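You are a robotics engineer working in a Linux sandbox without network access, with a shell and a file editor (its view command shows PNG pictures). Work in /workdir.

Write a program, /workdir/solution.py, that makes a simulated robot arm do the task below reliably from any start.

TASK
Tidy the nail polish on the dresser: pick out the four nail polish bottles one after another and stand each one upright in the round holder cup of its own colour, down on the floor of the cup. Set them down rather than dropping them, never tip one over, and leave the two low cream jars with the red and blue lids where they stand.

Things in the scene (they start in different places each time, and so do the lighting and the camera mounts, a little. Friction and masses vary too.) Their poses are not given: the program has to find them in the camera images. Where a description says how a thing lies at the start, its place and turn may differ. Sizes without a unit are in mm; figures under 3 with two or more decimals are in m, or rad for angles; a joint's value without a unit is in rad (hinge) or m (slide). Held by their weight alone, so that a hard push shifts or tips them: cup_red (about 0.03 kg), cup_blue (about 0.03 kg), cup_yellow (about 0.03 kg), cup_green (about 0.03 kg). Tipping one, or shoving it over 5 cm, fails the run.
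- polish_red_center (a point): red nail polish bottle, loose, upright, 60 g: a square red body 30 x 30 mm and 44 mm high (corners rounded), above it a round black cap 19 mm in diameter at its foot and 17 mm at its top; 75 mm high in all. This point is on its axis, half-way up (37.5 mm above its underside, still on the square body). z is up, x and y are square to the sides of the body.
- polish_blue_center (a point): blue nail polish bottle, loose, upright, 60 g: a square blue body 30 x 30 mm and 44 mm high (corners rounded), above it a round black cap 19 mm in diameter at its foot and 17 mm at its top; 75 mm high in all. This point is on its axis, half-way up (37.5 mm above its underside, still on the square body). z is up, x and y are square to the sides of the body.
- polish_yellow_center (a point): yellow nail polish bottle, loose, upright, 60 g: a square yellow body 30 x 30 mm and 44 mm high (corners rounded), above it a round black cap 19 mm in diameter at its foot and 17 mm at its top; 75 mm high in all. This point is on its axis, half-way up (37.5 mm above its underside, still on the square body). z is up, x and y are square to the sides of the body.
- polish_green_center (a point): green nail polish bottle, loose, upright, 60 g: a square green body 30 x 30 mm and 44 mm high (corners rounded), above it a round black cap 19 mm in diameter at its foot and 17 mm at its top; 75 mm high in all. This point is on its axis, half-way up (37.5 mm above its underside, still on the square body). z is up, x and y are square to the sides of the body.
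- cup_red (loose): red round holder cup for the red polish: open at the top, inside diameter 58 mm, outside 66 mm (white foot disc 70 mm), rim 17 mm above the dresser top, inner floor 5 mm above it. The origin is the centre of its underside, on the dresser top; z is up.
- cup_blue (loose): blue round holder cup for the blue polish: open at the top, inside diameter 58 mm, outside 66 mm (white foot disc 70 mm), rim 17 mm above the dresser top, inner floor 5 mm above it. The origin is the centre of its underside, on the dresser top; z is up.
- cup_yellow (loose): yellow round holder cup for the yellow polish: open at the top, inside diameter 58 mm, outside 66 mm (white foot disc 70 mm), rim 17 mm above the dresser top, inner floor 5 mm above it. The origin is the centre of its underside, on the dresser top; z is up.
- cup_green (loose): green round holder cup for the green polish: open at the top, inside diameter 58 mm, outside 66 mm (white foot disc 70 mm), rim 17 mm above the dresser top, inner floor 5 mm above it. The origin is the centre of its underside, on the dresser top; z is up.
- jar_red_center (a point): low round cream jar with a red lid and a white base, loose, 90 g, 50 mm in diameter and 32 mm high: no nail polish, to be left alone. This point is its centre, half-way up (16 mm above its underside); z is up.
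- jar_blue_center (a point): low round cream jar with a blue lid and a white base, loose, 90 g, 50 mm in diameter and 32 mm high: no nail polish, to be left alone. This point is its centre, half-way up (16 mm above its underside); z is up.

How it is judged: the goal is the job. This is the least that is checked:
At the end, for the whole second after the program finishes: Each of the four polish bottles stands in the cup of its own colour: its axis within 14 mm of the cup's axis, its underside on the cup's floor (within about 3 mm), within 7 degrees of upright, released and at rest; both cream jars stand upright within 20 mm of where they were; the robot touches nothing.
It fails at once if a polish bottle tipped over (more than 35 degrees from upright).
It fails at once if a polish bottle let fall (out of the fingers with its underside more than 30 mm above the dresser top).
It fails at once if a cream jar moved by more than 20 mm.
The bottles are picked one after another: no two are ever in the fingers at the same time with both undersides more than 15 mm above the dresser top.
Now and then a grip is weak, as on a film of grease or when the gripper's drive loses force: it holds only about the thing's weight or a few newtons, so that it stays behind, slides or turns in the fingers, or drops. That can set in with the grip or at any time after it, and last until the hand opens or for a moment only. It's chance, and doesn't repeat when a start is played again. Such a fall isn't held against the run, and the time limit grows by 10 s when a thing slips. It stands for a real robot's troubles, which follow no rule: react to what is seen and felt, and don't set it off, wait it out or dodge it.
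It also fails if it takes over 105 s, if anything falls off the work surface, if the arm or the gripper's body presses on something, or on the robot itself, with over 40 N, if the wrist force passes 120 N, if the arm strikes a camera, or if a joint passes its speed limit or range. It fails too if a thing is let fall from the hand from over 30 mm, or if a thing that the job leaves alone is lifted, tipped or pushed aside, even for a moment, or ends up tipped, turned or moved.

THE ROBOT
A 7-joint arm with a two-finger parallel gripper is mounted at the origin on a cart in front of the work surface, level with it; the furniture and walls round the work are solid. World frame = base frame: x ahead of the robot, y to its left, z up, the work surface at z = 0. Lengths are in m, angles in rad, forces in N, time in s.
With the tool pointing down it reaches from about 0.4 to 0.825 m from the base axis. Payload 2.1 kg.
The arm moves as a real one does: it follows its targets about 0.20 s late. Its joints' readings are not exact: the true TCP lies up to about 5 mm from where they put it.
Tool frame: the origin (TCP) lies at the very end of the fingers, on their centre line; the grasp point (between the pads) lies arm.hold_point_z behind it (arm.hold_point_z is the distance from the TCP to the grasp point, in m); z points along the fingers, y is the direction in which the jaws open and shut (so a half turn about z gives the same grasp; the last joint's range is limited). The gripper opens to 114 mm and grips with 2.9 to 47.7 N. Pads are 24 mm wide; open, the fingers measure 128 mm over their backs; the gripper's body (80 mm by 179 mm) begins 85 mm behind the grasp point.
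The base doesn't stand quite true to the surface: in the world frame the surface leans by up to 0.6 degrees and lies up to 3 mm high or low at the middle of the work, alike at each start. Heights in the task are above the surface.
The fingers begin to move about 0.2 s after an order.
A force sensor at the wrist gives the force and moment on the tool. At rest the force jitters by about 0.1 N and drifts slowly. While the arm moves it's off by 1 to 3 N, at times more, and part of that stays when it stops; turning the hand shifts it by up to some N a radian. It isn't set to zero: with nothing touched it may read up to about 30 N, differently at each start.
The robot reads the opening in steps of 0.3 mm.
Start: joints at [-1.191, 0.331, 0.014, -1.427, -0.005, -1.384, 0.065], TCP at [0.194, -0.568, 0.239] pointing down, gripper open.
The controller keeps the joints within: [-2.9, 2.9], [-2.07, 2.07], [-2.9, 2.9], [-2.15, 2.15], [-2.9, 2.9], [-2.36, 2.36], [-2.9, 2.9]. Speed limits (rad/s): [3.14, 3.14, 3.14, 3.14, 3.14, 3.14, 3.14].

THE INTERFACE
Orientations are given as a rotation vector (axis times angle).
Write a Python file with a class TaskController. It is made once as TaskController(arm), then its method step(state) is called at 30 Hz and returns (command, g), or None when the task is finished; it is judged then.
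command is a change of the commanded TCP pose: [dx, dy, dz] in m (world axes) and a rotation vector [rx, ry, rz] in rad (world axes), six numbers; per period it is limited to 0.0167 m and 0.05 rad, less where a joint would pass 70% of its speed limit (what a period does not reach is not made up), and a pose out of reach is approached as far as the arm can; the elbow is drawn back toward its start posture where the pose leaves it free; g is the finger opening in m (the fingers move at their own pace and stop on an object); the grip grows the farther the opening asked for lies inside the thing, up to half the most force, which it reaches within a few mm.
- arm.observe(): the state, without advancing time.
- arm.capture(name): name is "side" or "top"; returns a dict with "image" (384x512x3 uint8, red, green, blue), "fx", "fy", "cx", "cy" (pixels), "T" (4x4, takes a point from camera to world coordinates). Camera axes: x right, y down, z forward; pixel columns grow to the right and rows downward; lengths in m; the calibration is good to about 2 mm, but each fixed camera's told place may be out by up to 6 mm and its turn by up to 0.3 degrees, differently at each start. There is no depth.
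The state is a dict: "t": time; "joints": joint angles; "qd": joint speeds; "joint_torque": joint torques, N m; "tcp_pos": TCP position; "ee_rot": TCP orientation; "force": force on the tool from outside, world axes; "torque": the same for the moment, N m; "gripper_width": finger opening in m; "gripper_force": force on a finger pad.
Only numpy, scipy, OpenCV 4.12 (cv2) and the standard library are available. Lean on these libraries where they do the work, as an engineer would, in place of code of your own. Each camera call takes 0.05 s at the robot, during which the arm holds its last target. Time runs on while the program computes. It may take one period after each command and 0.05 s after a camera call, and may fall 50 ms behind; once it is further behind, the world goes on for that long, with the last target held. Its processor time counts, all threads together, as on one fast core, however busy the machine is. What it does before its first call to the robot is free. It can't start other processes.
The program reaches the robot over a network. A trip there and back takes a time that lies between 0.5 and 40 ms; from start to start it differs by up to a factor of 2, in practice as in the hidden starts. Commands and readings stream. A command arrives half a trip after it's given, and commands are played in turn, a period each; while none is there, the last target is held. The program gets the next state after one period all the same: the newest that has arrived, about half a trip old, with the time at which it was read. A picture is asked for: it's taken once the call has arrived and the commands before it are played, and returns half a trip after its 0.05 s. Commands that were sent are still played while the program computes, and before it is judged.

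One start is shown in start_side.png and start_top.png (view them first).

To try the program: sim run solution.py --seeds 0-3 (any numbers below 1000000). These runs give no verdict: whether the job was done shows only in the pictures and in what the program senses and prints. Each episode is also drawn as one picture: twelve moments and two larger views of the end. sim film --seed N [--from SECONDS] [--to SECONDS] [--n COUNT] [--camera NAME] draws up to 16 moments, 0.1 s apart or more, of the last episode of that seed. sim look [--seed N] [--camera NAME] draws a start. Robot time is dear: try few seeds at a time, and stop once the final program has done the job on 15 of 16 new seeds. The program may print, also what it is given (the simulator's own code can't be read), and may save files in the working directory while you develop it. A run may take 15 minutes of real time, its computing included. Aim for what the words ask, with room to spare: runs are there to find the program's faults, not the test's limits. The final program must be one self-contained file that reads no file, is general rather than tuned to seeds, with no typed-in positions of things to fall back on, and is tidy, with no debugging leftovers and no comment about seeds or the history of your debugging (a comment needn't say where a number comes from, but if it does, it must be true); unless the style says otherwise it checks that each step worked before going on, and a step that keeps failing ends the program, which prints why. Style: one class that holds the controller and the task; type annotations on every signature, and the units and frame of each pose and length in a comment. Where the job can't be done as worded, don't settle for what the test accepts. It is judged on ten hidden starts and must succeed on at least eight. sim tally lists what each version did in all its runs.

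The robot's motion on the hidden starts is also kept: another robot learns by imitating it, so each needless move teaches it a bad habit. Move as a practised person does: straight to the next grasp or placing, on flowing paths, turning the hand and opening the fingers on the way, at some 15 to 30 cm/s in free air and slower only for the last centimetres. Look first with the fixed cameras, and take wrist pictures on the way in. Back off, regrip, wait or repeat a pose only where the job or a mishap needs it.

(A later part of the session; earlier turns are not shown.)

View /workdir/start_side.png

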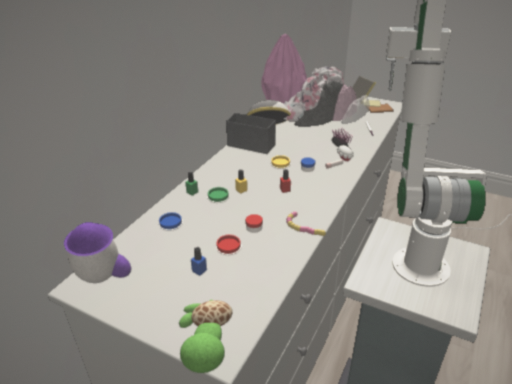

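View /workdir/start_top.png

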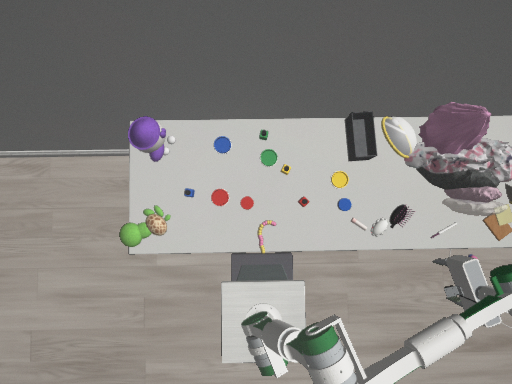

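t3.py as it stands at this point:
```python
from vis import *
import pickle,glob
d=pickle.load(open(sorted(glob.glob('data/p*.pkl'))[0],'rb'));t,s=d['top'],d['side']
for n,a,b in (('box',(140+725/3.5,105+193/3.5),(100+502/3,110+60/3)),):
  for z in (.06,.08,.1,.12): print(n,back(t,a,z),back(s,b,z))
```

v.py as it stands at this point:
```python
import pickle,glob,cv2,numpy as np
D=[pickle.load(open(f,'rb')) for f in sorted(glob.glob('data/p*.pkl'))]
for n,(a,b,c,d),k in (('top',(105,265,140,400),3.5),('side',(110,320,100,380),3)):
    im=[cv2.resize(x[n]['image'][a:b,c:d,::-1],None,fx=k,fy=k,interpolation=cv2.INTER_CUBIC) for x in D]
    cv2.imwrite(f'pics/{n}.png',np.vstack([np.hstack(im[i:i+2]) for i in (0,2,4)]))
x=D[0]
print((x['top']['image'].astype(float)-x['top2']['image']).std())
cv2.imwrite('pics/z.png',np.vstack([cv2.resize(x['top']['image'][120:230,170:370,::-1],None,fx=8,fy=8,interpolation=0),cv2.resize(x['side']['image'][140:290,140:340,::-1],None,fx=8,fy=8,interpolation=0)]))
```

```bash
cd /workdir; cat > solution.py <<'E'
"""Stand four nail polish bottles in the holder cups of their own colours.

Lengths are in m, angles in rad, forces in N and times in s. Positions are in the world
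(base) frame unless a comment says otherwise. Two kinds of pose are used:

  thing pose  [x, y, z, yaw, lean]: centre of the underside, turned by Rz(yaw) Ry(lean)
  hand pose   [x, y, z, yaw, lean]: the TCP, pointing down and then turned the same way;
              the jaws move along the turned y axis

Things are found by fitting their known shapes to the pictures of both fixed cameras. A
bottle is carried by the displacement seen from bottle to cup, so that the error common
to both cancels, and is set down by feel.
"""
from collections import deque
from collections.abc import Callable, Generator, Sequence
from itertools import permutations
from typing import Any

import cv2
import numpy as np
from scipy.ndimage import uniform_filter1d
from scipy.optimize import least_squares
from scipy.spatial.distance import cdist
from scipy.spatial.transform import Rotation
from scipy.special import expit

Array = np.ndarray
Key = tuple[str, str]  # a thing: (kind, colour)
Motion = Generator[Array, None, Any]  # yields one command per period

PERIOD = 1 / 30  # s
LAG = 6  # periods by which the arm trails its target
TRIES = 4  # per bottle
HUES = {"red": 0, "yellow": 51, "green": 135, "blue": 219}  # degrees

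# Things: m, heights above the dresser top.
RADIUS = {"bottle": 0.020, "cup": 0.035, "jar": 0.025}
HEIGHT = {"bottle": 0.075, "cup": 0.017, "jar": 0.032}
BODY_WIDTH = 0.030
SHOULDER = 0.0385  # where the flat sides of a bottle end
CUP_FLOOR = 0.005
SEATED = 0.012  # largest distance from a cup's axis of a bottle that stands in it
CLUTTER_HEIGHT = 0.16  # assumed where the side camera sets no lower bound

# Hand: m, in the frame of the hand pose (origin at the TCP, z toward the wrist).
HAND_BOX = ((-0.075, 0.040), (-0.090, 0.090), (0.090, 0.200))  # body with camera bracket
GRIP_HEIGHT = 0.018  # fingertips above the bottle's underside
OPEN = 0.060
SHUT = 0.010  # narrower than the cap, so that a sliding bottle is caught by it

# Motion.
SPEED = 0.28  # m/s
TOUCH_SPEED = 0.012  # m/s
ACCELERATION = 0.7  # m/s^2
TURN_RATE = 1.1  # rad/s
CLEARANCE = 0.020  # m, kept from things that are passed
TOUCH_FORCE = 2.5  # N
FIRM_GRIP = 12.0  # N on a pad


class TaskController:
    """Sees the scene, plans the moves and plays them, one command per period."""

    def __init__(self, arm: Any) -> None:
        self.arm = arm
        self.shapes = self._make_shapes()
        self.state = arm.observe()
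        self.target = np.array(self.state["tcp_pos"])  # commanded TCP position, m
        self.target_turn = Rotation.from_rotvec(self.state["ee_rot"])
        x_axis = self.target_turn.apply([1, 0, 0])
        self.hand = np.r_[self.target, np.arctan2(x_axis[1], x_axis[0]), 0]  # commanded hand pose
        self.home = self.hand.copy()  # hand pose that leaves both cameras a clear view
        self.opening = OPEN  # commanded, m
        self.trail = deque([self.target], maxlen=LAG + 1)  # latest targets, m
        self.lifts = deque(maxlen=15)  # latest upward forces on the tool, N
        self.cameras: dict[str, dict] = {}
        self.things: dict[Key, Array] = {}  # thing poses, as the cameras see them
        self.clutter = np.zeros((0, 3))  # points [x, y, height] of everything else, m
        self.offset = np.zeros(2)  # arm's x, y minus the cameras' x, y of the same point, m
        self.offset_weight = np.eye(2) / 0.005**2  # its inverse covariance, 1/m^2
        self.script = self._tidy()

    def step(self, state: dict) -> tuple[Array, float] | None:
        self.state = state
        self.lifts.append(state["force"][2])
        try:
            command = next(self.script, None)
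        except RuntimeError as reason:
            print(f"Stopped: {reason}.")
            return None
        return None if command is None else (command, self.opening)

    # ---------------------------------------------------------------- the task

    def _tidy(self) -> Motion:
        self._survey()
        tries = dict.fromkeys(HUES, 0)
        while waiting := [colour for colour in HUES if not self._is_seated(colour)]:
            colour = min(permutations(waiting), key=self._empty_travel)[0]
            tries[colour] += 1
            if tries[colour] > TRIES:
                yield from self._withdraw()
                raise RuntimeError(f"the {colour} bottle is not in its cup after {TRIES} tries")
            yield from self._transfer(colour)
            if all(map(self._is_seated, HUES)):
                yield from self._withdraw()
                if not self._all_seen_seated():
                    yield from self._look_again()
        print("Done: each bottle is seen standing in its cup.")

    def _transfer(self, colour: str) -> Motion:
        """Try once to bring a bottle to its cup; afterwards its pose is known either way."""
        key = ("bottle", colour)
        pick_yaw, place_yaw = self._choose_yaws(colour)
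        grasp = np.r_[self.things[key][:2] + self.offset,
                      self.things[key][2] + GRIP_HEIGHT, pick_yaw, 0]
        yield from self._follow(self._route(grasp, key, loaded=False), trim=True)
        if not (yield from self._grip()):
            print(f"No firm grip on the {colour} bottle.")
            yield from self._let_go_and_find(key)
            return

        in_hand = self._measure_grasp(key)
        turned = self._turn([0, 0, 0, place_yaw - pick_yaw, 0])[:2, :2] @ in_hand
        place = np.r_[self.things["cup", colour][:2] + self.offset - turned,
                      CUP_FLOOR + GRIP_HEIGHT, place_yaw, 0]
        if not (yield from self._set_down(self._route(place, key, loaded=True), self._is_firm)):
            print(f"The {colour} bottle slipped or met no floor.")
            yield from self._rescue(key)
            return

        if abs(self.hand[2] - place[2]) > 0.008:
            print(f"The {colour} bottle touched down at an unexpected height.")
            yield from self._let_go_and_find(key)
            return
        self.things[key] = np.r_[self.things["cup", colour][:2], CUP_FLOOR, place_yaw, 0]
        yield from self._release()

    def _grip(self) -> Motion:
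        """Close the fingers; returns whether they hold a bottle's body firmly."""
        self.opening = SHUT
        if not (yield from self._wait(1.2, self._is_firm)):
            return False
        yield from self._wait(0.1)
        return self._is_firm()

    def _release(self) -> Motion:
        self.opening = OPEN
        if not (yield from self._wait(1.5, lambda: self.state["gripper_width"] > BODY_WIDTH + 0.003
                                      and self.state["gripper_force"] < 0.5)):
            raise RuntimeError("the fingers do not open")

    def _set_down(self, path: Array, holding: Callable[[], bool]) -> Motion:
        """Follow a path that ends about where the bottle lands; returns whether it landed."""
        end = path[-1]
        path = np.vstack([path, np.linspace(end, end - [0, 0, 0.010, 0, 0], 11)[1:]])

        def landed() -> bool:
            lifts = list(self.lifts)
            return (np.linalg.norm(self.state["tcp_pos"][:2] - end[:2]) < 0.006
                    and min(lifts[-2:]) - np.median(lifts) > TOUCH_FORCE)

        stopped = yield from self._follow(path, lambda: landed() or not holding(), end[2] + 0.004)
        if not (stopped and holding()):
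            return False
        yield self._command(np.r_[end[:2], self.state["tcp_pos"][2], end[3:]])  # stop pressing
        yield from self._wait(0.1)
        return True

    def _rescue(self, key: Key) -> Motion:
        yield from self._wait(0.3)
        if self._is_holding():
            low = np.r_[self.hand[:2], GRIP_HEIGHT, self.hand[3:]]
            yield from self._set_down(np.linspace(self.hand, low, 60), self._is_holding)
        yield from self._let_go_and_find(key)

    def _let_go_and_find(self, key: Key) -> Motion:
        yield from self._release()
        yield from self._look_again()

    def _withdraw(self) -> Motion:
        """Raise the fingers clear of the bottles."""
        above = np.r_[self.hand[:2], max(self.hand[2], HEIGHT["bottle"] + 0.06), self.hand[3:]]
        yield from self._follow(np.linspace(self.hand, above, 60))
        yield from self._wait(LAG * PERIOD)

    def _look_again(self) -> Motion:
        """Clear the top camera's view and find the cups and bottles anew."""
        yield from self._follow(self._route(self.home, None, loaded=False), trim=True)
        yield from self._wait(LAG * PERIOD)
        self._capture("top")
        self._find_bottles()
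        for colour in HUES:
            pose, misfit = self._fit("top", ("cup", colour), self.things["cup", colour])
            if np.isfinite(misfit):
                self.things["cup", colour] = pose

    def _is_firm(self) -> bool:
        return (abs(self.state["gripper_width"] - BODY_WIDTH) < 0.002
                and self.state["gripper_force"] > FIRM_GRIP)

    def _is_holding(self) -> bool:
        return self.state["gripper_width"] > SHUT + 0.004

    def _is_seated(self, colour: str, pose: Array | None = None) -> bool:
        """Whether a bottle stands in its cup, by the thing pose given or else the known one."""
        pose = self.things["bottle", colour] if pose is None else pose
        return pose[4] == 0 and np.linalg.norm((pose - self.things["cup", colour])[:2]) < SEATED

    # ---------------------------------------------------------------- planning

    def _empty_travel(self, order: Sequence[str]) -> float:
        """Way (m) that the empty hand covers when the bottles are taken in this order."""
        starts = [self.hand] + [self.things["cup", colour] for colour in order]
        return sum(np.linalg.norm((self.things["bottle", colour] - start)[:2])
                   for colour, start in zip(order, starts))

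    def _obstacles(self, *ignored: Key | None) -> Array:
        """Upright cylinders [x, y, radius, height] (m) round the things and the clutter."""
        rows = [[*self._centre(key, pose)[:2], 0.04 if pose[4] else RADIUS[key[0]],
                 pose[2] + HEIGHT[key[0]]]
                for key, pose in self.things.items() if key not in ignored]
        return np.vstack([rows, np.insert(self.clutter, 2, 0.003, axis=1)])

    def _crowding(self, spot: Array, yaw: float, obstacles: Array) -> float:
        """By how much (m) a hand that grips at a spot [x, y] falls short of its clearance."""
        local = (obstacles[:, :2] - spot) @ self._turn([0, 0, 0, yaw, 0])[:2, :2]
        fingers = ((-0.012, 0.012), (-OPEN / 2 - 0.007, OPEN / 2 + 0.007), (0.0, 0.090))
        shortfall = 0.0
        for box, wanted in ((np.array(HAND_BOX), CLEARANCE), (np.array(fingers), CLEARANCE / 2)):
            gaps = np.linalg.norm(local - local.clip(box[:2, 0], box[:2, 1]), axis=1)
            tall = obstacles[:, 3] > GRIP_HEIGHT + box[2, 0] - wanted / 2
            shortfall += np.max(wanted - (gaps - obstacles[:, 2])[tall], initial=0)
        return shortfall

    def _choose_yaws(self, colour: str) -> tuple[float, float]:
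        """Hand yaws to pick and to place: clear of things, in view, with little turning."""
        bottle, cup = self.things["bottle", colour], self.things["cup", colour]
        obstacles = self._obstacles(("bottle", colour), ("cup", colour))
        sight = self._bearing(bottle[:2] - self.cameras["side"]["T"][:2, 3])

        def awkwardness(spot: Array, yaw: float) -> float:
            if abs(yaw - self._bearing(spot)) > 2.5:  # too near the last joint's limit
                return np.inf
            return 400 * self._crowding(spot[:2], yaw, obstacles)

        options = []
        for pick in bottle[3] % (np.pi / 2) + np.pi / 2 * np.arange(-2, 2):
            cost = (awkwardness(bottle, pick) + 0.4 * abs(pick - self.hand[3])
                    + 2 * np.sin(pick - sight) ** 4)
            options += [(cost + awkwardness(cup, pick + turn) + 2 * abs(turn), pick, pick + turn)
                        for turn in np.linspace(-np.pi / 2, np.pi / 2, 13)]
        return min(options)[1:]

    def _route(self, goal: Array, key: Key | None, loaded: bool) -> Array:
        """Hand poses up, across and down to a goal, past or over what is in the way."""
        start = self.hand
        chord = (goal - start)[:2]
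        length = np.linalg.norm(chord)
        if length < 0.010 and not loaded:
            return np.linspace(start, goal, 60)
        obstacles = self._obstacles(key)
        margin = CLEARANCE + (GRIP_HEIGHT if loaded else 0.010)
        lowest = margin + (HEIGHT["cup"] + 0.003 if loaded else CUP_FLOOR + HEIGHT["bottle"])
        reach = obstacles[:, 2] + CLEARANCE + (BODY_WIDTH if loaded else OPEN) / 2 + 0.010
        reach = np.minimum(reach, cdist([start[:2], goal[:2]], obstacles[:, :2]).min(0) - 0.002)
        share = np.linspace(0, 1, 50)[:, None]
        sideways = np.array([-chord[1], chord[0]]) / max(length, 1e-6)
        options = []
        for bow in np.linspace(-1, 1, 13) * min(0.075, length / 4):
            line = start[:2] + share * chord + 4 * share * (1 - share) * bow * sideways
            if bow and not self._is_workable(line[len(line) // 2]):
                continue
            near = cdist(line, obstacles[:, :2]).min(0) < reach
            height = np.max(obstacles[near, 3] + margin, initial=lowest)
            options.append((self._arc_length(line)[-1] + 2 * height, height, line))
        _, height, line = min(options, key=lambda option: option[0])
        return self._arch(line, height, goal)

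    def _is_workable(self, spot: Array) -> bool:
        """Whether a spot [x, y] (m) is within reach and well inside the dresser top."""
        return (0.39 < np.linalg.norm(spot) < 0.78
                and cv2.pointPolygonTest(self.dresser, tuple(spot), True) > 0.06)

    def _arch(self, line: Array, height: float, goal: Array) -> Array:
        """Hand poses along a line [x, y] at no less than a height (m), with rounded corners."""
        start, along = self.hand, self._arc_length(line)
        length = max(along[-1], 1e-6)
        # Points in the upright plane that follows the line: [way along it, z], m.
        first, last = np.array([0, start[2]]), np.array([length, goal[2]])
        up, over = np.maximum(first, [0, height]), np.maximum(last, [0, height])
        cut = (over - up) * min(0.5, 0.045 / length)
        rise = up - [0, min(0.05, 0.7 * (up - first)[1])]
        sink = over - [0, min(0.05, 0.5 * (over - last)[1])]
        t = np.linspace(0, 1, 60)[:, None]
        way, z = np.vstack([
            np.linspace(first, rise, 30),
            (1 - t) ** 2 * rise + 2 * t * (1 - t) * up + t**2 * (up + cut),
            np.linspace(up + cut, over - cut, 40),
            (1 - t) ** 2 * (over - cut) + 2 * t * (1 - t) * over + t**2 * sink,
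            np.linspace(sink, last, 60)]).T
        share = (1 - np.cos(np.pi * way / length))[:, None] / 2
        return np.c_[np.interp(way, along, line[:, 0]), np.interp(way, along, line[:, 1]), z,
                     start[3:] + share * (goal - start)[3:]]

    # ---------------------------------------------------------------- motion

    def _pace(self, path: Array, creep_below: float) -> Array:
        """One hand pose per period along a path, slowing to a creep as it sinks to a z (m)."""
        scaled = path * [1, 1, 1, 0.02, 0.02]  # turning counts as way too
        kept = np.r_[True, np.diff(self._arc_length(scaled)) > 1e-6]
        path, scaled = path[kept], scaled[kept]
        if len(path) < 3:
            return path[-1:]
        way = self._arc_length(scaled)
        steps = np.diff(way)
        ahead, behind = (np.array([np.interp(way + span, way, axis) for axis in path.T[:3]]).T
                         for span in (0.01, -0.01))
        curvature = np.linalg.norm(np.cross(ahead - path[:, :3], behind - path[:, :3]), axis=1) / 0.01**3
        turning = np.linalg.norm(np.gradient(path[:, 3:], way, axis=0), axis=1)
        speed = np.minimum(np.sqrt(1.5 * ACCELERATION / (curvature + 1e-6)),
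                           TURN_RATE / (turning + 1e-6)).clip(max=SPEED)
        sinking = np.linalg.norm(path[:, :2] - path[-1, :2], axis=1) < 0.002
        creep = TOUCH_SPEED + 6 * (path[:, 2] - creep_below).clip(min=0)
        speed[sinking] = np.minimum(speed, creep)[sinking]
        speed[[0, -1]] = 0
        speed = np.sqrt((speed**2 + 2 * ACCELERATION * abs(way[:, None] - way)).min(1))
        times = np.r_[0, np.cumsum(2 * steps / (speed[1:] + speed[:-1]))]
        ticks = np.arange(0, times[-1] + 2 * PERIOD, PERIOD)
        poses = np.array([np.interp(ticks, times, axis) for axis in path.T]).T
        return uniform_filter1d(poses, 3, axis=0, mode="nearest")

    def _follow(self, path: Array, stop: Callable[[], bool] | None = None,
                creep_below: float = -np.inf, trim: bool = False) -> Motion:
        """Move along hand poses; returns whether `stop` ended the move.

        With `trim`, any steady gap between the commanded and the measured TCP is worked off.
        """
        for pose in self._pace(path, creep_below):
            if stop and stop():
                return True
            if trim:
                self.target = self.target + 0.025 * (self.state["tcp_pos"] - self.trail[0])
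            yield self._command(pose)
        return False

    def _wait(self, seconds: float, until: Callable[[], bool] | None = None) -> Motion:
        """Hold still; returns whether `until` came true in time."""
        for _ in range(round(seconds / PERIOD)):
            if until and until():
                return True
            yield self._command(self.hand)
        return False

    def _command(self, pose: Array) -> Array:
        """The change of the commanded TCP pose that makes a hand pose the target."""
        turn = Rotation.from_matrix(self._turn(pose) * [1, -1, -1])
        command = np.r_[pose[:3] - self.target, (turn * self.target_turn.inv()).as_rotvec()]
        self.hand, self.target, self.target_turn = pose, pose[:3], turn
        self.trail.append(self.target)
        return command

    # ---------------------------------------------------------------- seeing

    def _capture(self, name: str) -> None:
        """Take a picture, with its colours scaled so that the dresser top is white (1)."""
        shot = self.arm.capture(name)
        camera = self.cameras.setdefault(name, dict(shot, backdrop=np.ones(shot["image"].shape)))
        if "white" not in camera:
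            in_reach = np.mgrid[0.4:0.7:12j, -0.3:0.3:20j, 0:1].reshape(3, -1).T  # m
            u, v = self._project(camera, in_reach).round().astype(int).T
            camera["white"] = np.median(shot["image"][v, u], axis=0)
        camera["image"] = (shot["image"] / camera["white"]).astype(np.float32)

    def _survey(self) -> None:
        """Find everything on the dresser and bring the two cameras into agreement."""
        self._capture("top")
        self._capture("side")
        self._find_round_things()
        self._find_bottles()
        self._align_cameras()
        self._map_clutter()
        for camera in self.cameras.values():
            bottles = self._stencil(camera, [self._outline(("bottle", c)) for c in HUES])
            camera["backdrop"] = np.where(bottles[..., None], 1, camera["image"])

    def _blobs(self, mask: Array, z: float) -> list[tuple[Array, float, Array]]:
        """Each patch of a top view mask, taken to lie at a height z (m): its centre (m), the
        diameter of a disc of its area (m) and its bounding box [u, v, width, height] (px)."""
        top = self.cameras["top"]
        _, _, stats, centres = cv2.connectedComponentsWithStats(mask.astype(np.uint8))
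        points = self._unproject(top, centres[1:], z)
        pixel = (points - top["T"][:3, 3]) @ top["T"][:3, 2] / top["fx"]
        return list(zip(points, 2 * np.sqrt(stats[1:, 4] / np.pi) * pixel, stats[1:, :4]))

    def _find_round_things(self) -> None:
        """Find the cups and jars in the top view, where they are discs of known sizes."""
        top = self.cameras["top"]
        for colour in HUES:
            mask = self._has_colour(top["image"], colour)
            for kind, diameter in (("cup", 0.066), ("jar", 0.051)):
                if kind == "jar" and colour not in ("red", "blue"):
                    continue
                self._keep_best((kind, colour), [
                    self._fit("top", (kind, colour), np.r_[centre[:2], 0, 0, 0])
                    for centre, size, box in self._blobs(mask, 0.7 * HEIGHT[kind])
                    if abs(size - diameter) < 0.0075 and abs(box[2] - box[3]) <= 3])

    def _find_bottles(self) -> None:
        """Find the bottles in the top view: a black cap with the body's colour next to it."""
        image = self.cameras["top"]["image"]
        caps = [(centre, box) for centre, size, box
                in self._blobs(self._is_black(image), HEIGHT["bottle"] - 0.012)
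                if 0.010 < size < 0.034]
        for colour in HUES:
            mask = self._has_colour(image, colour)
            fits = []
            for centre, (u, v, width, height) in caps:
                if mask[max(v - 2, 0):v + height + 2, max(u - 2, 0):u + width + 2].sum() >= 8:
                    fits += [self._fit("top", ("bottle", colour), self._standing(centre[:2], yaw), True)
                             for yaw in (0, np.pi / 6, np.pi / 3)]
            self._keep_best(("bottle", colour), fits)

    def _standing(self, spot: Array, yaw: float) -> Array:
        """Thing pose of a bottle that stands at a spot [x, y] (m), in a cup if one is there."""
        in_cup = any(np.linalg.norm(self.things["cup", c][:2] - spot) < 0.02 for c in HUES)
        return np.r_[spot, CUP_FLOOR * in_cup, yaw, 0]

    def _keep_best(self, key: Key, fits: list[tuple[Array, float]]) -> None:
        pose, misfit = min(fits, key=lambda fit: fit[1], default=(None, np.inf))
        if not np.isfinite(misfit):
            raise RuntimeError(f"the {key[1]} {key[0]} is not to be seen")
        self.things[key] = pose

    def _align_cameras(self) -> None:
        """Adjust the cameras' poses and the things' places until both views agree."""
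        top, side = self.cameras["top"], self.cameras["side"]
        told = [top["T"], side["T"]]
        keys = list(self.things)
        centres = np.array([self._centre(key, self.things[key]) for key in keys])

        # Aim the side camera roughly, so that each fit starts within a pixel or two.
        span = 12  # px
        expected = self._stencil(side, [self._place(self.shapes[kind][0], self.things[kind, c])
                                        for kind in ("bottle", "cup") for c in HUES], 0)
        coloured = np.any([self._has_colour(side["image"], c) for c in HUES], axis=0)
        match = cv2.matchTemplate(coloured.astype(np.float32),
                                  expected[span:-span, span:-span].astype(np.float32), cv2.TM_CCORR)
        du, dv = np.subtract(cv2.minMaxLoc(match)[3], span)
        side["T"] = self._nudge(told[1], np.array([0, 0, 0, dv / side["fy"], -du / side["fx"], 0]))

        fits = [self._fit("side", key, self.things[key]) for key in keys]
        seen = [self._project(top, centres),
                self._project(side, np.array([self._centre(k, f[0]) for k, f in zip(keys, fits)]))]
        weights = [1 / 0.15, np.isfinite([[fit[1]] for fit in fits]) / 0.25]  # 1/px
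        spread = np.tile([0.003] * 3 + [0.0025] * 3, (2, 1))  # of the told poses: m, rad

        def errors(x: Array) -> Array:
            points = centres + np.c_[x[12:].reshape(-1, 2) * 0.001, np.zeros(len(keys))]
            views = zip((top, side), told, x[:12].reshape(2, 6) * spread, seen, weights)
            return np.concatenate([x[:12]] + [
                ((self._project(dict(camera, T=self._nudge(pose, change)), points) - uv) * w).ravel()
                for camera, pose, change, uv, w in views])

        x = least_squares(errors, np.zeros(12 + 2 * len(keys)), loss="soft_l1", f_scale=2,
                          ftol=1e-4, x_scale=10.0).x
        top["T"], side["T"] = map(self._nudge, told, x[:12].reshape(2, 6) * spread)
        for key, shift in zip(keys, x[12:].reshape(-1, 2) * 0.001):
            self.things[key][:2] += shift

    def _map_clutter(self) -> None:
        """Outline the dresser top and what else lies on it; the side view bounds the heights."""
        top, side = self.cameras["top"], self.cameras["side"]
        bare = [abs(camera["image"] - 1).max(2) < 0.2 for camera in (top, side)]
        _, labels = cv2.connectedComponents(bare[0].astype(np.uint8), connectivity=4)
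        known = self._stencil(top, [self._outline(key) for key in self.things])
        surface = labels == np.bincount(labels[known & bare[0]]).argmax()
        edge = cv2.convexHull(cv2.findNonZero(surface.astype(np.uint8)))[:, 0]
        self.dresser = self._unproject(top, edge, 0)[:, :2].astype(np.float32)
        inside = cv2.erode(cv2.fillConvexPoly(np.zeros(surface.shape, np.uint8), edge, 1),
                           np.ones((7, 7)))
        count, labels = cv2.connectedComponents(inside & ~bare[0] & ~known)
        levels = np.arange(0.02, CLUTTER_HEIGHT, 0.01)  # m
        for label in range(1, count):
            pixels = cv2.findNonZero((labels == label).astype(np.uint8))[::3, 0]
            if len(pixels) < 4:
                continue
            uv = np.array([self._project(side, self._unproject(top, pixels, z)) for z in levels])
            u, v = uv.round().astype(int).clip(0, np.subtract(surface.shape[::-1], 1)).T
            solid = np.cumprod(~bare[1][v, u], axis=1).sum(1)  # levels before bare top shows
            height = levels[0] + 0.01 * np.percentile(solid, 75)
            self.clutter = np.vstack([self.clutter, self._unproject(top, pixels, height)])

    def _measure_grasp(self, key: Key) -> Array:
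        """See how far the closing jaws shifted a bottle; returns its [x, y] from the TCP (m)."""
        self._capture("side")
        before = np.r_[self.things[key][:3], self.hand[3], 0]
        jaws = self._turn(self.hand)[:2, 1]
        after, misfit = self._fit("side", key, before, in_fingers=True)
        shift = (after - before)[:2] @ jaws
        if np.isfinite(misfit) and abs(shift) < (OPEN - BODY_WIDTH) / 2:
            before[:2] += shift * jaws
            weight = np.outer(jaws, jaws) / 0.0015**2
            self.offset_weight += weight
            self.offset += np.linalg.solve(
                self.offset_weight, weight @ (self.hand[:2] - before[:2] - self.offset))
        self.things[key] = before
        return before[:2] + self.offset - self.hand[:2]

    def _all_seen_seated(self) -> bool:
        """Whether each bottle is seen upright in its cup by one camera or the other."""
        doubtful = list(HUES)
        for name in ("side", "top"):
            self._capture(name)
            fits = {c: self._fit(name, ("bottle", c), self.things["bottle", c]) for c in doubtful}
            doubtful = [colour for colour, (pose, misfit) in fits.items()
                        if not (np.isfinite(misfit) and self._is_seated(colour, pose))]
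            if not doubtful:
                return True
        return False

    def _fit(self, name: str, key: Key, guess: Array, free_yaw: bool = False,
             in_fingers: bool = False) -> tuple[Array, float]:
        """Fit a thing's shape to a camera's last picture, from a guess of its thing pose.

        The shape is drawn as convex patches, each in the one colour that suits it best.
        Returns the pose and the rms colour error, which is infinite if the thing is not there.
        """
        camera = self.cameras[name]
        eye = (camera["T"][:3, 3] - guess[:3]) @ self._turn(guess)  # in the thing's frame, m
        parts = list(self.shapes[key[0]])
        if key[0] == "bottle":
            parts.insert(1, self.shapes["sides"][round(self._bearing(eye) / (np.pi / 2)) % 4])
        hidden = [self._outline(other) for other in self.things if other != key
                  and not (other[0] == "cup" and len(self.clutter))]
        hand_box = np.array(np.meshgrid(*HAND_BOX)).reshape(3, -1).T
        hidden.append(self._place(hand_box, self.hand))
        v, u = np.nonzero(self._stencil(camera, [self._place(np.vstack(parts), guess)], 4)
                          & ~self._stencil(camera, hidden, 1))
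        if len(u) < 60:
            return guess, np.inf
        pixels = np.array([u, v], float)
        seen = camera["image"][v, u]
        backdrop = camera["backdrop"][v, u] if key[0] == "bottle" else np.ones_like(seen)
        finger = self.shapes["finger"][0] + [0, self.state["gripper_width"] / 2,
                                             self.hand[2] - guess[2]]
        near = finger * [1, np.sign(eye[1]), 1]

        def pose_of(x: Array) -> Array:
            return guess + [0.001 * x[0], 0.001 * x[1], 0, 0.05 * x[3] * free_yaw, 0]

        def draw(x: Array) -> tuple[Array, Array]:
            """Colour errors and each patch's share of each pixel; x[2] sets the blur."""
            patches = parts
            if in_fingers:
                front = near + [0.001 * x[3], 0, 0]
                patches = [front * [1, -1, 1], *parts, front]
            covers = [self._cover(camera, self._place(patch, pose_of(x)), pixels,
                                  0.4 * np.exp(0.7 * np.tanh(0.3 * x[2]))) for patch in patches]
            covered = np.maximum.accumulate(covers[::-1])
            shares = np.diff(covered, axis=0, prepend=0)[::-1]
            own = seen - backdrop * (1 - covered[-1])[:, None]
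            colours = np.linalg.solve(shares @ shares.T + 0.01 * np.eye(len(shares)), shares @ own)
            return (shares.T @ colours - own).ravel(), shares[1:-1] if in_fingers else shares

        x = least_squares(lambda x: np.r_[draw(x)[0], 0.005 * x], np.zeros(4), loss="soft_l1",
                          f_scale=0.08, ftol=1e-3, xtol=1e-3, x_scale=3.0, max_nfev=12).x
        errors, shares = draw(x)
        misfit = np.mean(abs(errors))
        if key[0] == "bottle":
            body, cap = seen[shares[:-1].sum(0) > 0.8], seen[shares[-1] > 0.8]
            if len(body) < 8 or self._has_colour(body[None], key[1]).mean() < 0.6:
                return pose_of(x), np.inf
            if not in_fingers and (len(cap) < 4 or self._is_black(cap).mean() < 0.6):
                return pose_of(x), np.inf
        return pose_of(x), misfit if misfit < 0.1 else np.inf

    def _cover(self, camera: dict, points: Array, pixels: Array, blur: float) -> Array:
        """Share of each pixel that the convex hull of world points covers; blur is in px."""
        uv = self._project(camera, points)
        corners = uv[cv2.convexHull(uv.astype(np.float32), returnPoints=False)[:, 0]]
        edges = np.diff(corners, axis=0, append=corners[:1])
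        normals = edges[:, ::-1] * [1, -1] / np.hypot(*edges.T)[:, None]
        return expit(((normals * corners).sum(1)[:, None] - normals @ pixels).min(0) / blur)

    def _stencil(self, camera: dict, solids: Sequence[Array], grow: int = 2) -> Array:
        """Mask of the convex hulls of sets of world points, grown by some pixels."""
        mask = np.zeros(camera["image"].shape[:2], np.uint8)
        for points in solids:
            corners = self._project(camera, points).round().astype(np.int32)
            cv2.fillConvexPoly(mask, cv2.convexHull(corners), 1)
        disc = cv2.getStructuringElement(cv2.MORPH_ELLIPSE, (2 * grow + 1,) * 2)
        return cv2.dilate(mask, disc) > 0

    @staticmethod
    def _has_colour(image: Array, colour: str) -> Array:
        hue, saturation, value = cv2.split(cv2.cvtColor(image, cv2.COLOR_RGB2HSV))
        return ((abs(abs(hue - HUES[colour]) - 180) > 158) & (saturation > 0.28)
                & (saturation * value > 0.12))

    @staticmethod
    def _is_black(image: Array) -> Array:
        return (image.max(-1) < 0.55) & (np.ptp(image, axis=-1) < 0.12)

    # ---------------------------------------------------------------- geometry

    @staticmethod
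    def _make_shapes() -> dict[str, list[Array]]:
        """Convex patches, back to front, as points (m) in the frame of the thing's pose."""
        def prism(section: Array, *heights: float) -> Array:
            return np.array([[point.real, point.imag, z] for z in heights for point in section])

        circle = 1.008 * np.exp(2j * np.pi * np.arange(20) / 20)  # has the unit circle's area
        corner = (BODY_WIDTH / 2 - 0.006) * (1 + 1j) + 0.006 * np.exp(0.25j * np.pi * np.arange(3))
        square = np.concatenate([corner * 1j**k for k in range(4)])
        cap = np.vstack([prism(radius * circle, z) for radius, z
                         in ((0.0095, 0.044), (0.0085, 0.070), (0.003, 0.075))])
        finger = np.array([[x, y, z] for x in (-0.012, 0.012)
                           for y, z in ((0, 0), (0.005, 0), (0.010, 0.03), (0.010, 0.09), (0, 0.09))])
        return {
            "bottle": [prism(square, 0, SHOULDER), prism(square, SHOULDER), cap],
            "sides": [prism(np.roll(square, 2 - 3 * k)[:4], 0, SHOULDER) for k in range(4)],
            "cup": [prism(0.035 * circle, 0, 0.003), prism(0.033 * circle, 0.003, 0.017),
                    prism(0.033 * circle, 0.017), prism(0.029 * circle, 0.017)],
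            "jar": [prism(0.024 * circle, 0, 0.022), prism(0.025 * circle, 0.022, 0.032),
                    prism(0.025 * circle, 0.032)],
            "finger": [finger],  # from the middle of the pad's lower edge
        }

    def _outline(self, key: Key) -> Array:
        """World points (m) whose convex hull encloses a thing."""
        return self._place(np.vstack(self.shapes[key[0]]), self.things[key])

    def _centre(self, key: Key, pose: Array) -> Array:
        """World point (m) half-way up the axis of a thing at a pose."""
        return self._place(np.array([0, 0, HEIGHT[key[0]] / 2]), pose)

    def _place(self, points: Array, pose: Array) -> Array:
        """Points (m) from the frame of a pose to the world frame."""
        return points @ self._turn(pose).T + pose[:3]

    @staticmethod
    def _turn(pose: Sequence[float]) -> Array:
        """The rotation matrix of a pose."""
        return Rotation.from_euler("ZY", pose[3:]).as_matrix()

    @staticmethod
    def _bearing(vector: Array) -> float:
        return np.arctan2(vector[1], vector[0])

    @staticmethod
    def _arc_length(points: Array) -> Array:
        return np.r_[0, np.cumsum(np.linalg.norm(np.diff(points, axis=0), axis=1))]

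    @staticmethod
    def _nudge(pose: Array, change: Array) -> Array:
        """A 4x4 pose changed by a shift (m) and a rotation vector (rad) in its own frame."""
        move = np.eye(4)
        move[:3, :3], move[:3, 3] = Rotation.from_rotvec(change[3:]).as_matrix(), change[:3]
        return pose @ move

    @staticmethod
    def _project(camera: dict, points: Array) -> Array:
        """Pixels [u, v] of world points (m)."""
        local = (points - camera["T"][:3, 3]) @ camera["T"][:3, :3]
        return (local[:, :2] / local[:, 2:] * [camera["fx"], camera["fy"]]
                + [camera["cx"], camera["cy"]])

    @staticmethod
    def _unproject(camera: dict, pixels: Array, z: float) -> Array:
        """World points (m) at which the rays of pixels [u, v] reach a height z (m)."""
        flat = (pixels - [camera["cx"], camera["cy"]]) / [camera["fx"], camera["fy"]]
        rays = np.c_[flat, np.ones(len(flat))] @ camera["T"][:3, :3].T
        return camera["T"][:3, 3] + rays * (z - camera["T"][2, 3]) / rays[:, 2:]
E
cat > off.py <<'E'
import pickle,glob,time,numpy as np,cv2,sys
import solution as S
np.set_printoptions(precision=1,suppress=True,linewidth=200)
class Arm:
    def __init__(s,d): s.d=d
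    def observe(s): return s.d['state']
    def capture(s,n): return dict(s.d[n])
if __name__=='__main__':
 ims=[]
 for f in sorted(glob.glob('data/p*.pkl')):
    d=pickle.load(open(f,'rb'));c=S.TaskController(Arm(d));t=time.time();c._survey();print('t',time.time()-t)
    for k,p in c.things.items():
        a=c._fit('top',k,p);b=c._fit('side',k,p)
        print(k,p[:2]*1e3,'%.0f'%np.degrees(p[3]),(a[0]-p)[:2]*1e3,(b[0]-p)[:2]*1e3,'%.3f %.3f'%(a[1],b[1]))
    im=cv2.resize(d['top']['image'][:,:,::-1],None,fx=2,fy=2);top=c.cameras['top']
    for p,uv in zip(c.clutter,c._project(top,c.clutter)): cv2.circle(im,tuple((uv*2).astype(int).tolist()),1,(255-p[2]*1500,0,p[2]*1500),-1)
    cv2.polylines(im,[(c._project(top,np.c_[c.dresser,0*c.dresser[:,0]])*2).astype(np.int32)],True,(0,255,255))
    for col in min(S.permutations(S.HUES),key=c._empty_travel):
        t=time.time();a,b=c._choose_yaws(col);k=('bottle',col)
        for g,l in ((np.r_[c.things[k][:2],.018,a,0],False),(np.r_[c.things['cup',col][:2],.023,b,0],True)):
            P=c._pace(c._route(g,k,l),.027 if l else -np.inf);c.hand=g
            print(col,'yaw %.0f T %.1f zmid %.3f v %.2f a %.2f cpu %.3f'%(np.degrees(g[3]),len(P)/30,P[len(P)//2,2],np.linalg.norm(np.diff(P[:,:3],axis=0),axis=1).max()*30,np.linalg.norm(np.diff(P[:,:3],2,axis=0),axis=1).max()*900,time.time()-t))
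            cv2.polylines(im,[(c._project(top,P[:,:3]*[1,1,0])*2).astype(np.int32)],False,(0,0,0) if l else (255,255,255))
        c.things[k]=np.r_[g[:2],.005,b,0]
    ims.append(im[190:590,200:])
 cv2.imwrite('pics/z.png',np.vstack([np.hstack(ims[i:i+2]) for i in (0,2,4)]))
E
OMP_NUM_THREADS=1 python3 off.py
```

View /workdir/pics/z.png

```text
Traceback (most recent call last):
  File "/workdir/off.py", line 11, in <module>
    d=pickle.load(open(f,'rb'));c=S.TaskController(Arm(d));t=time.time();c._survey();print('t',time.time()-t)
                                                                         ~~~~~~~~~^^
  File "/workdir/solution.py", line 380, in _survey
    self._find_bottles()
    ~~~~~~~~~~~~~~~~~~^^
  File "/workdir/solution.py", line 422, in _find_bottles
    self._keep_best(("bottle", colour), fits)
    ~~~~~~~~~~~~~~~^^^^^^^^^^^^^^^^^^^^^^^^^^
  File "/workdir/solution.py", line 432, in _keep_best
    raise RuntimeError(f"the {key[1]} {key[0]} is not to be seen")
RuntimeError: the red bottle is not to be seen
```

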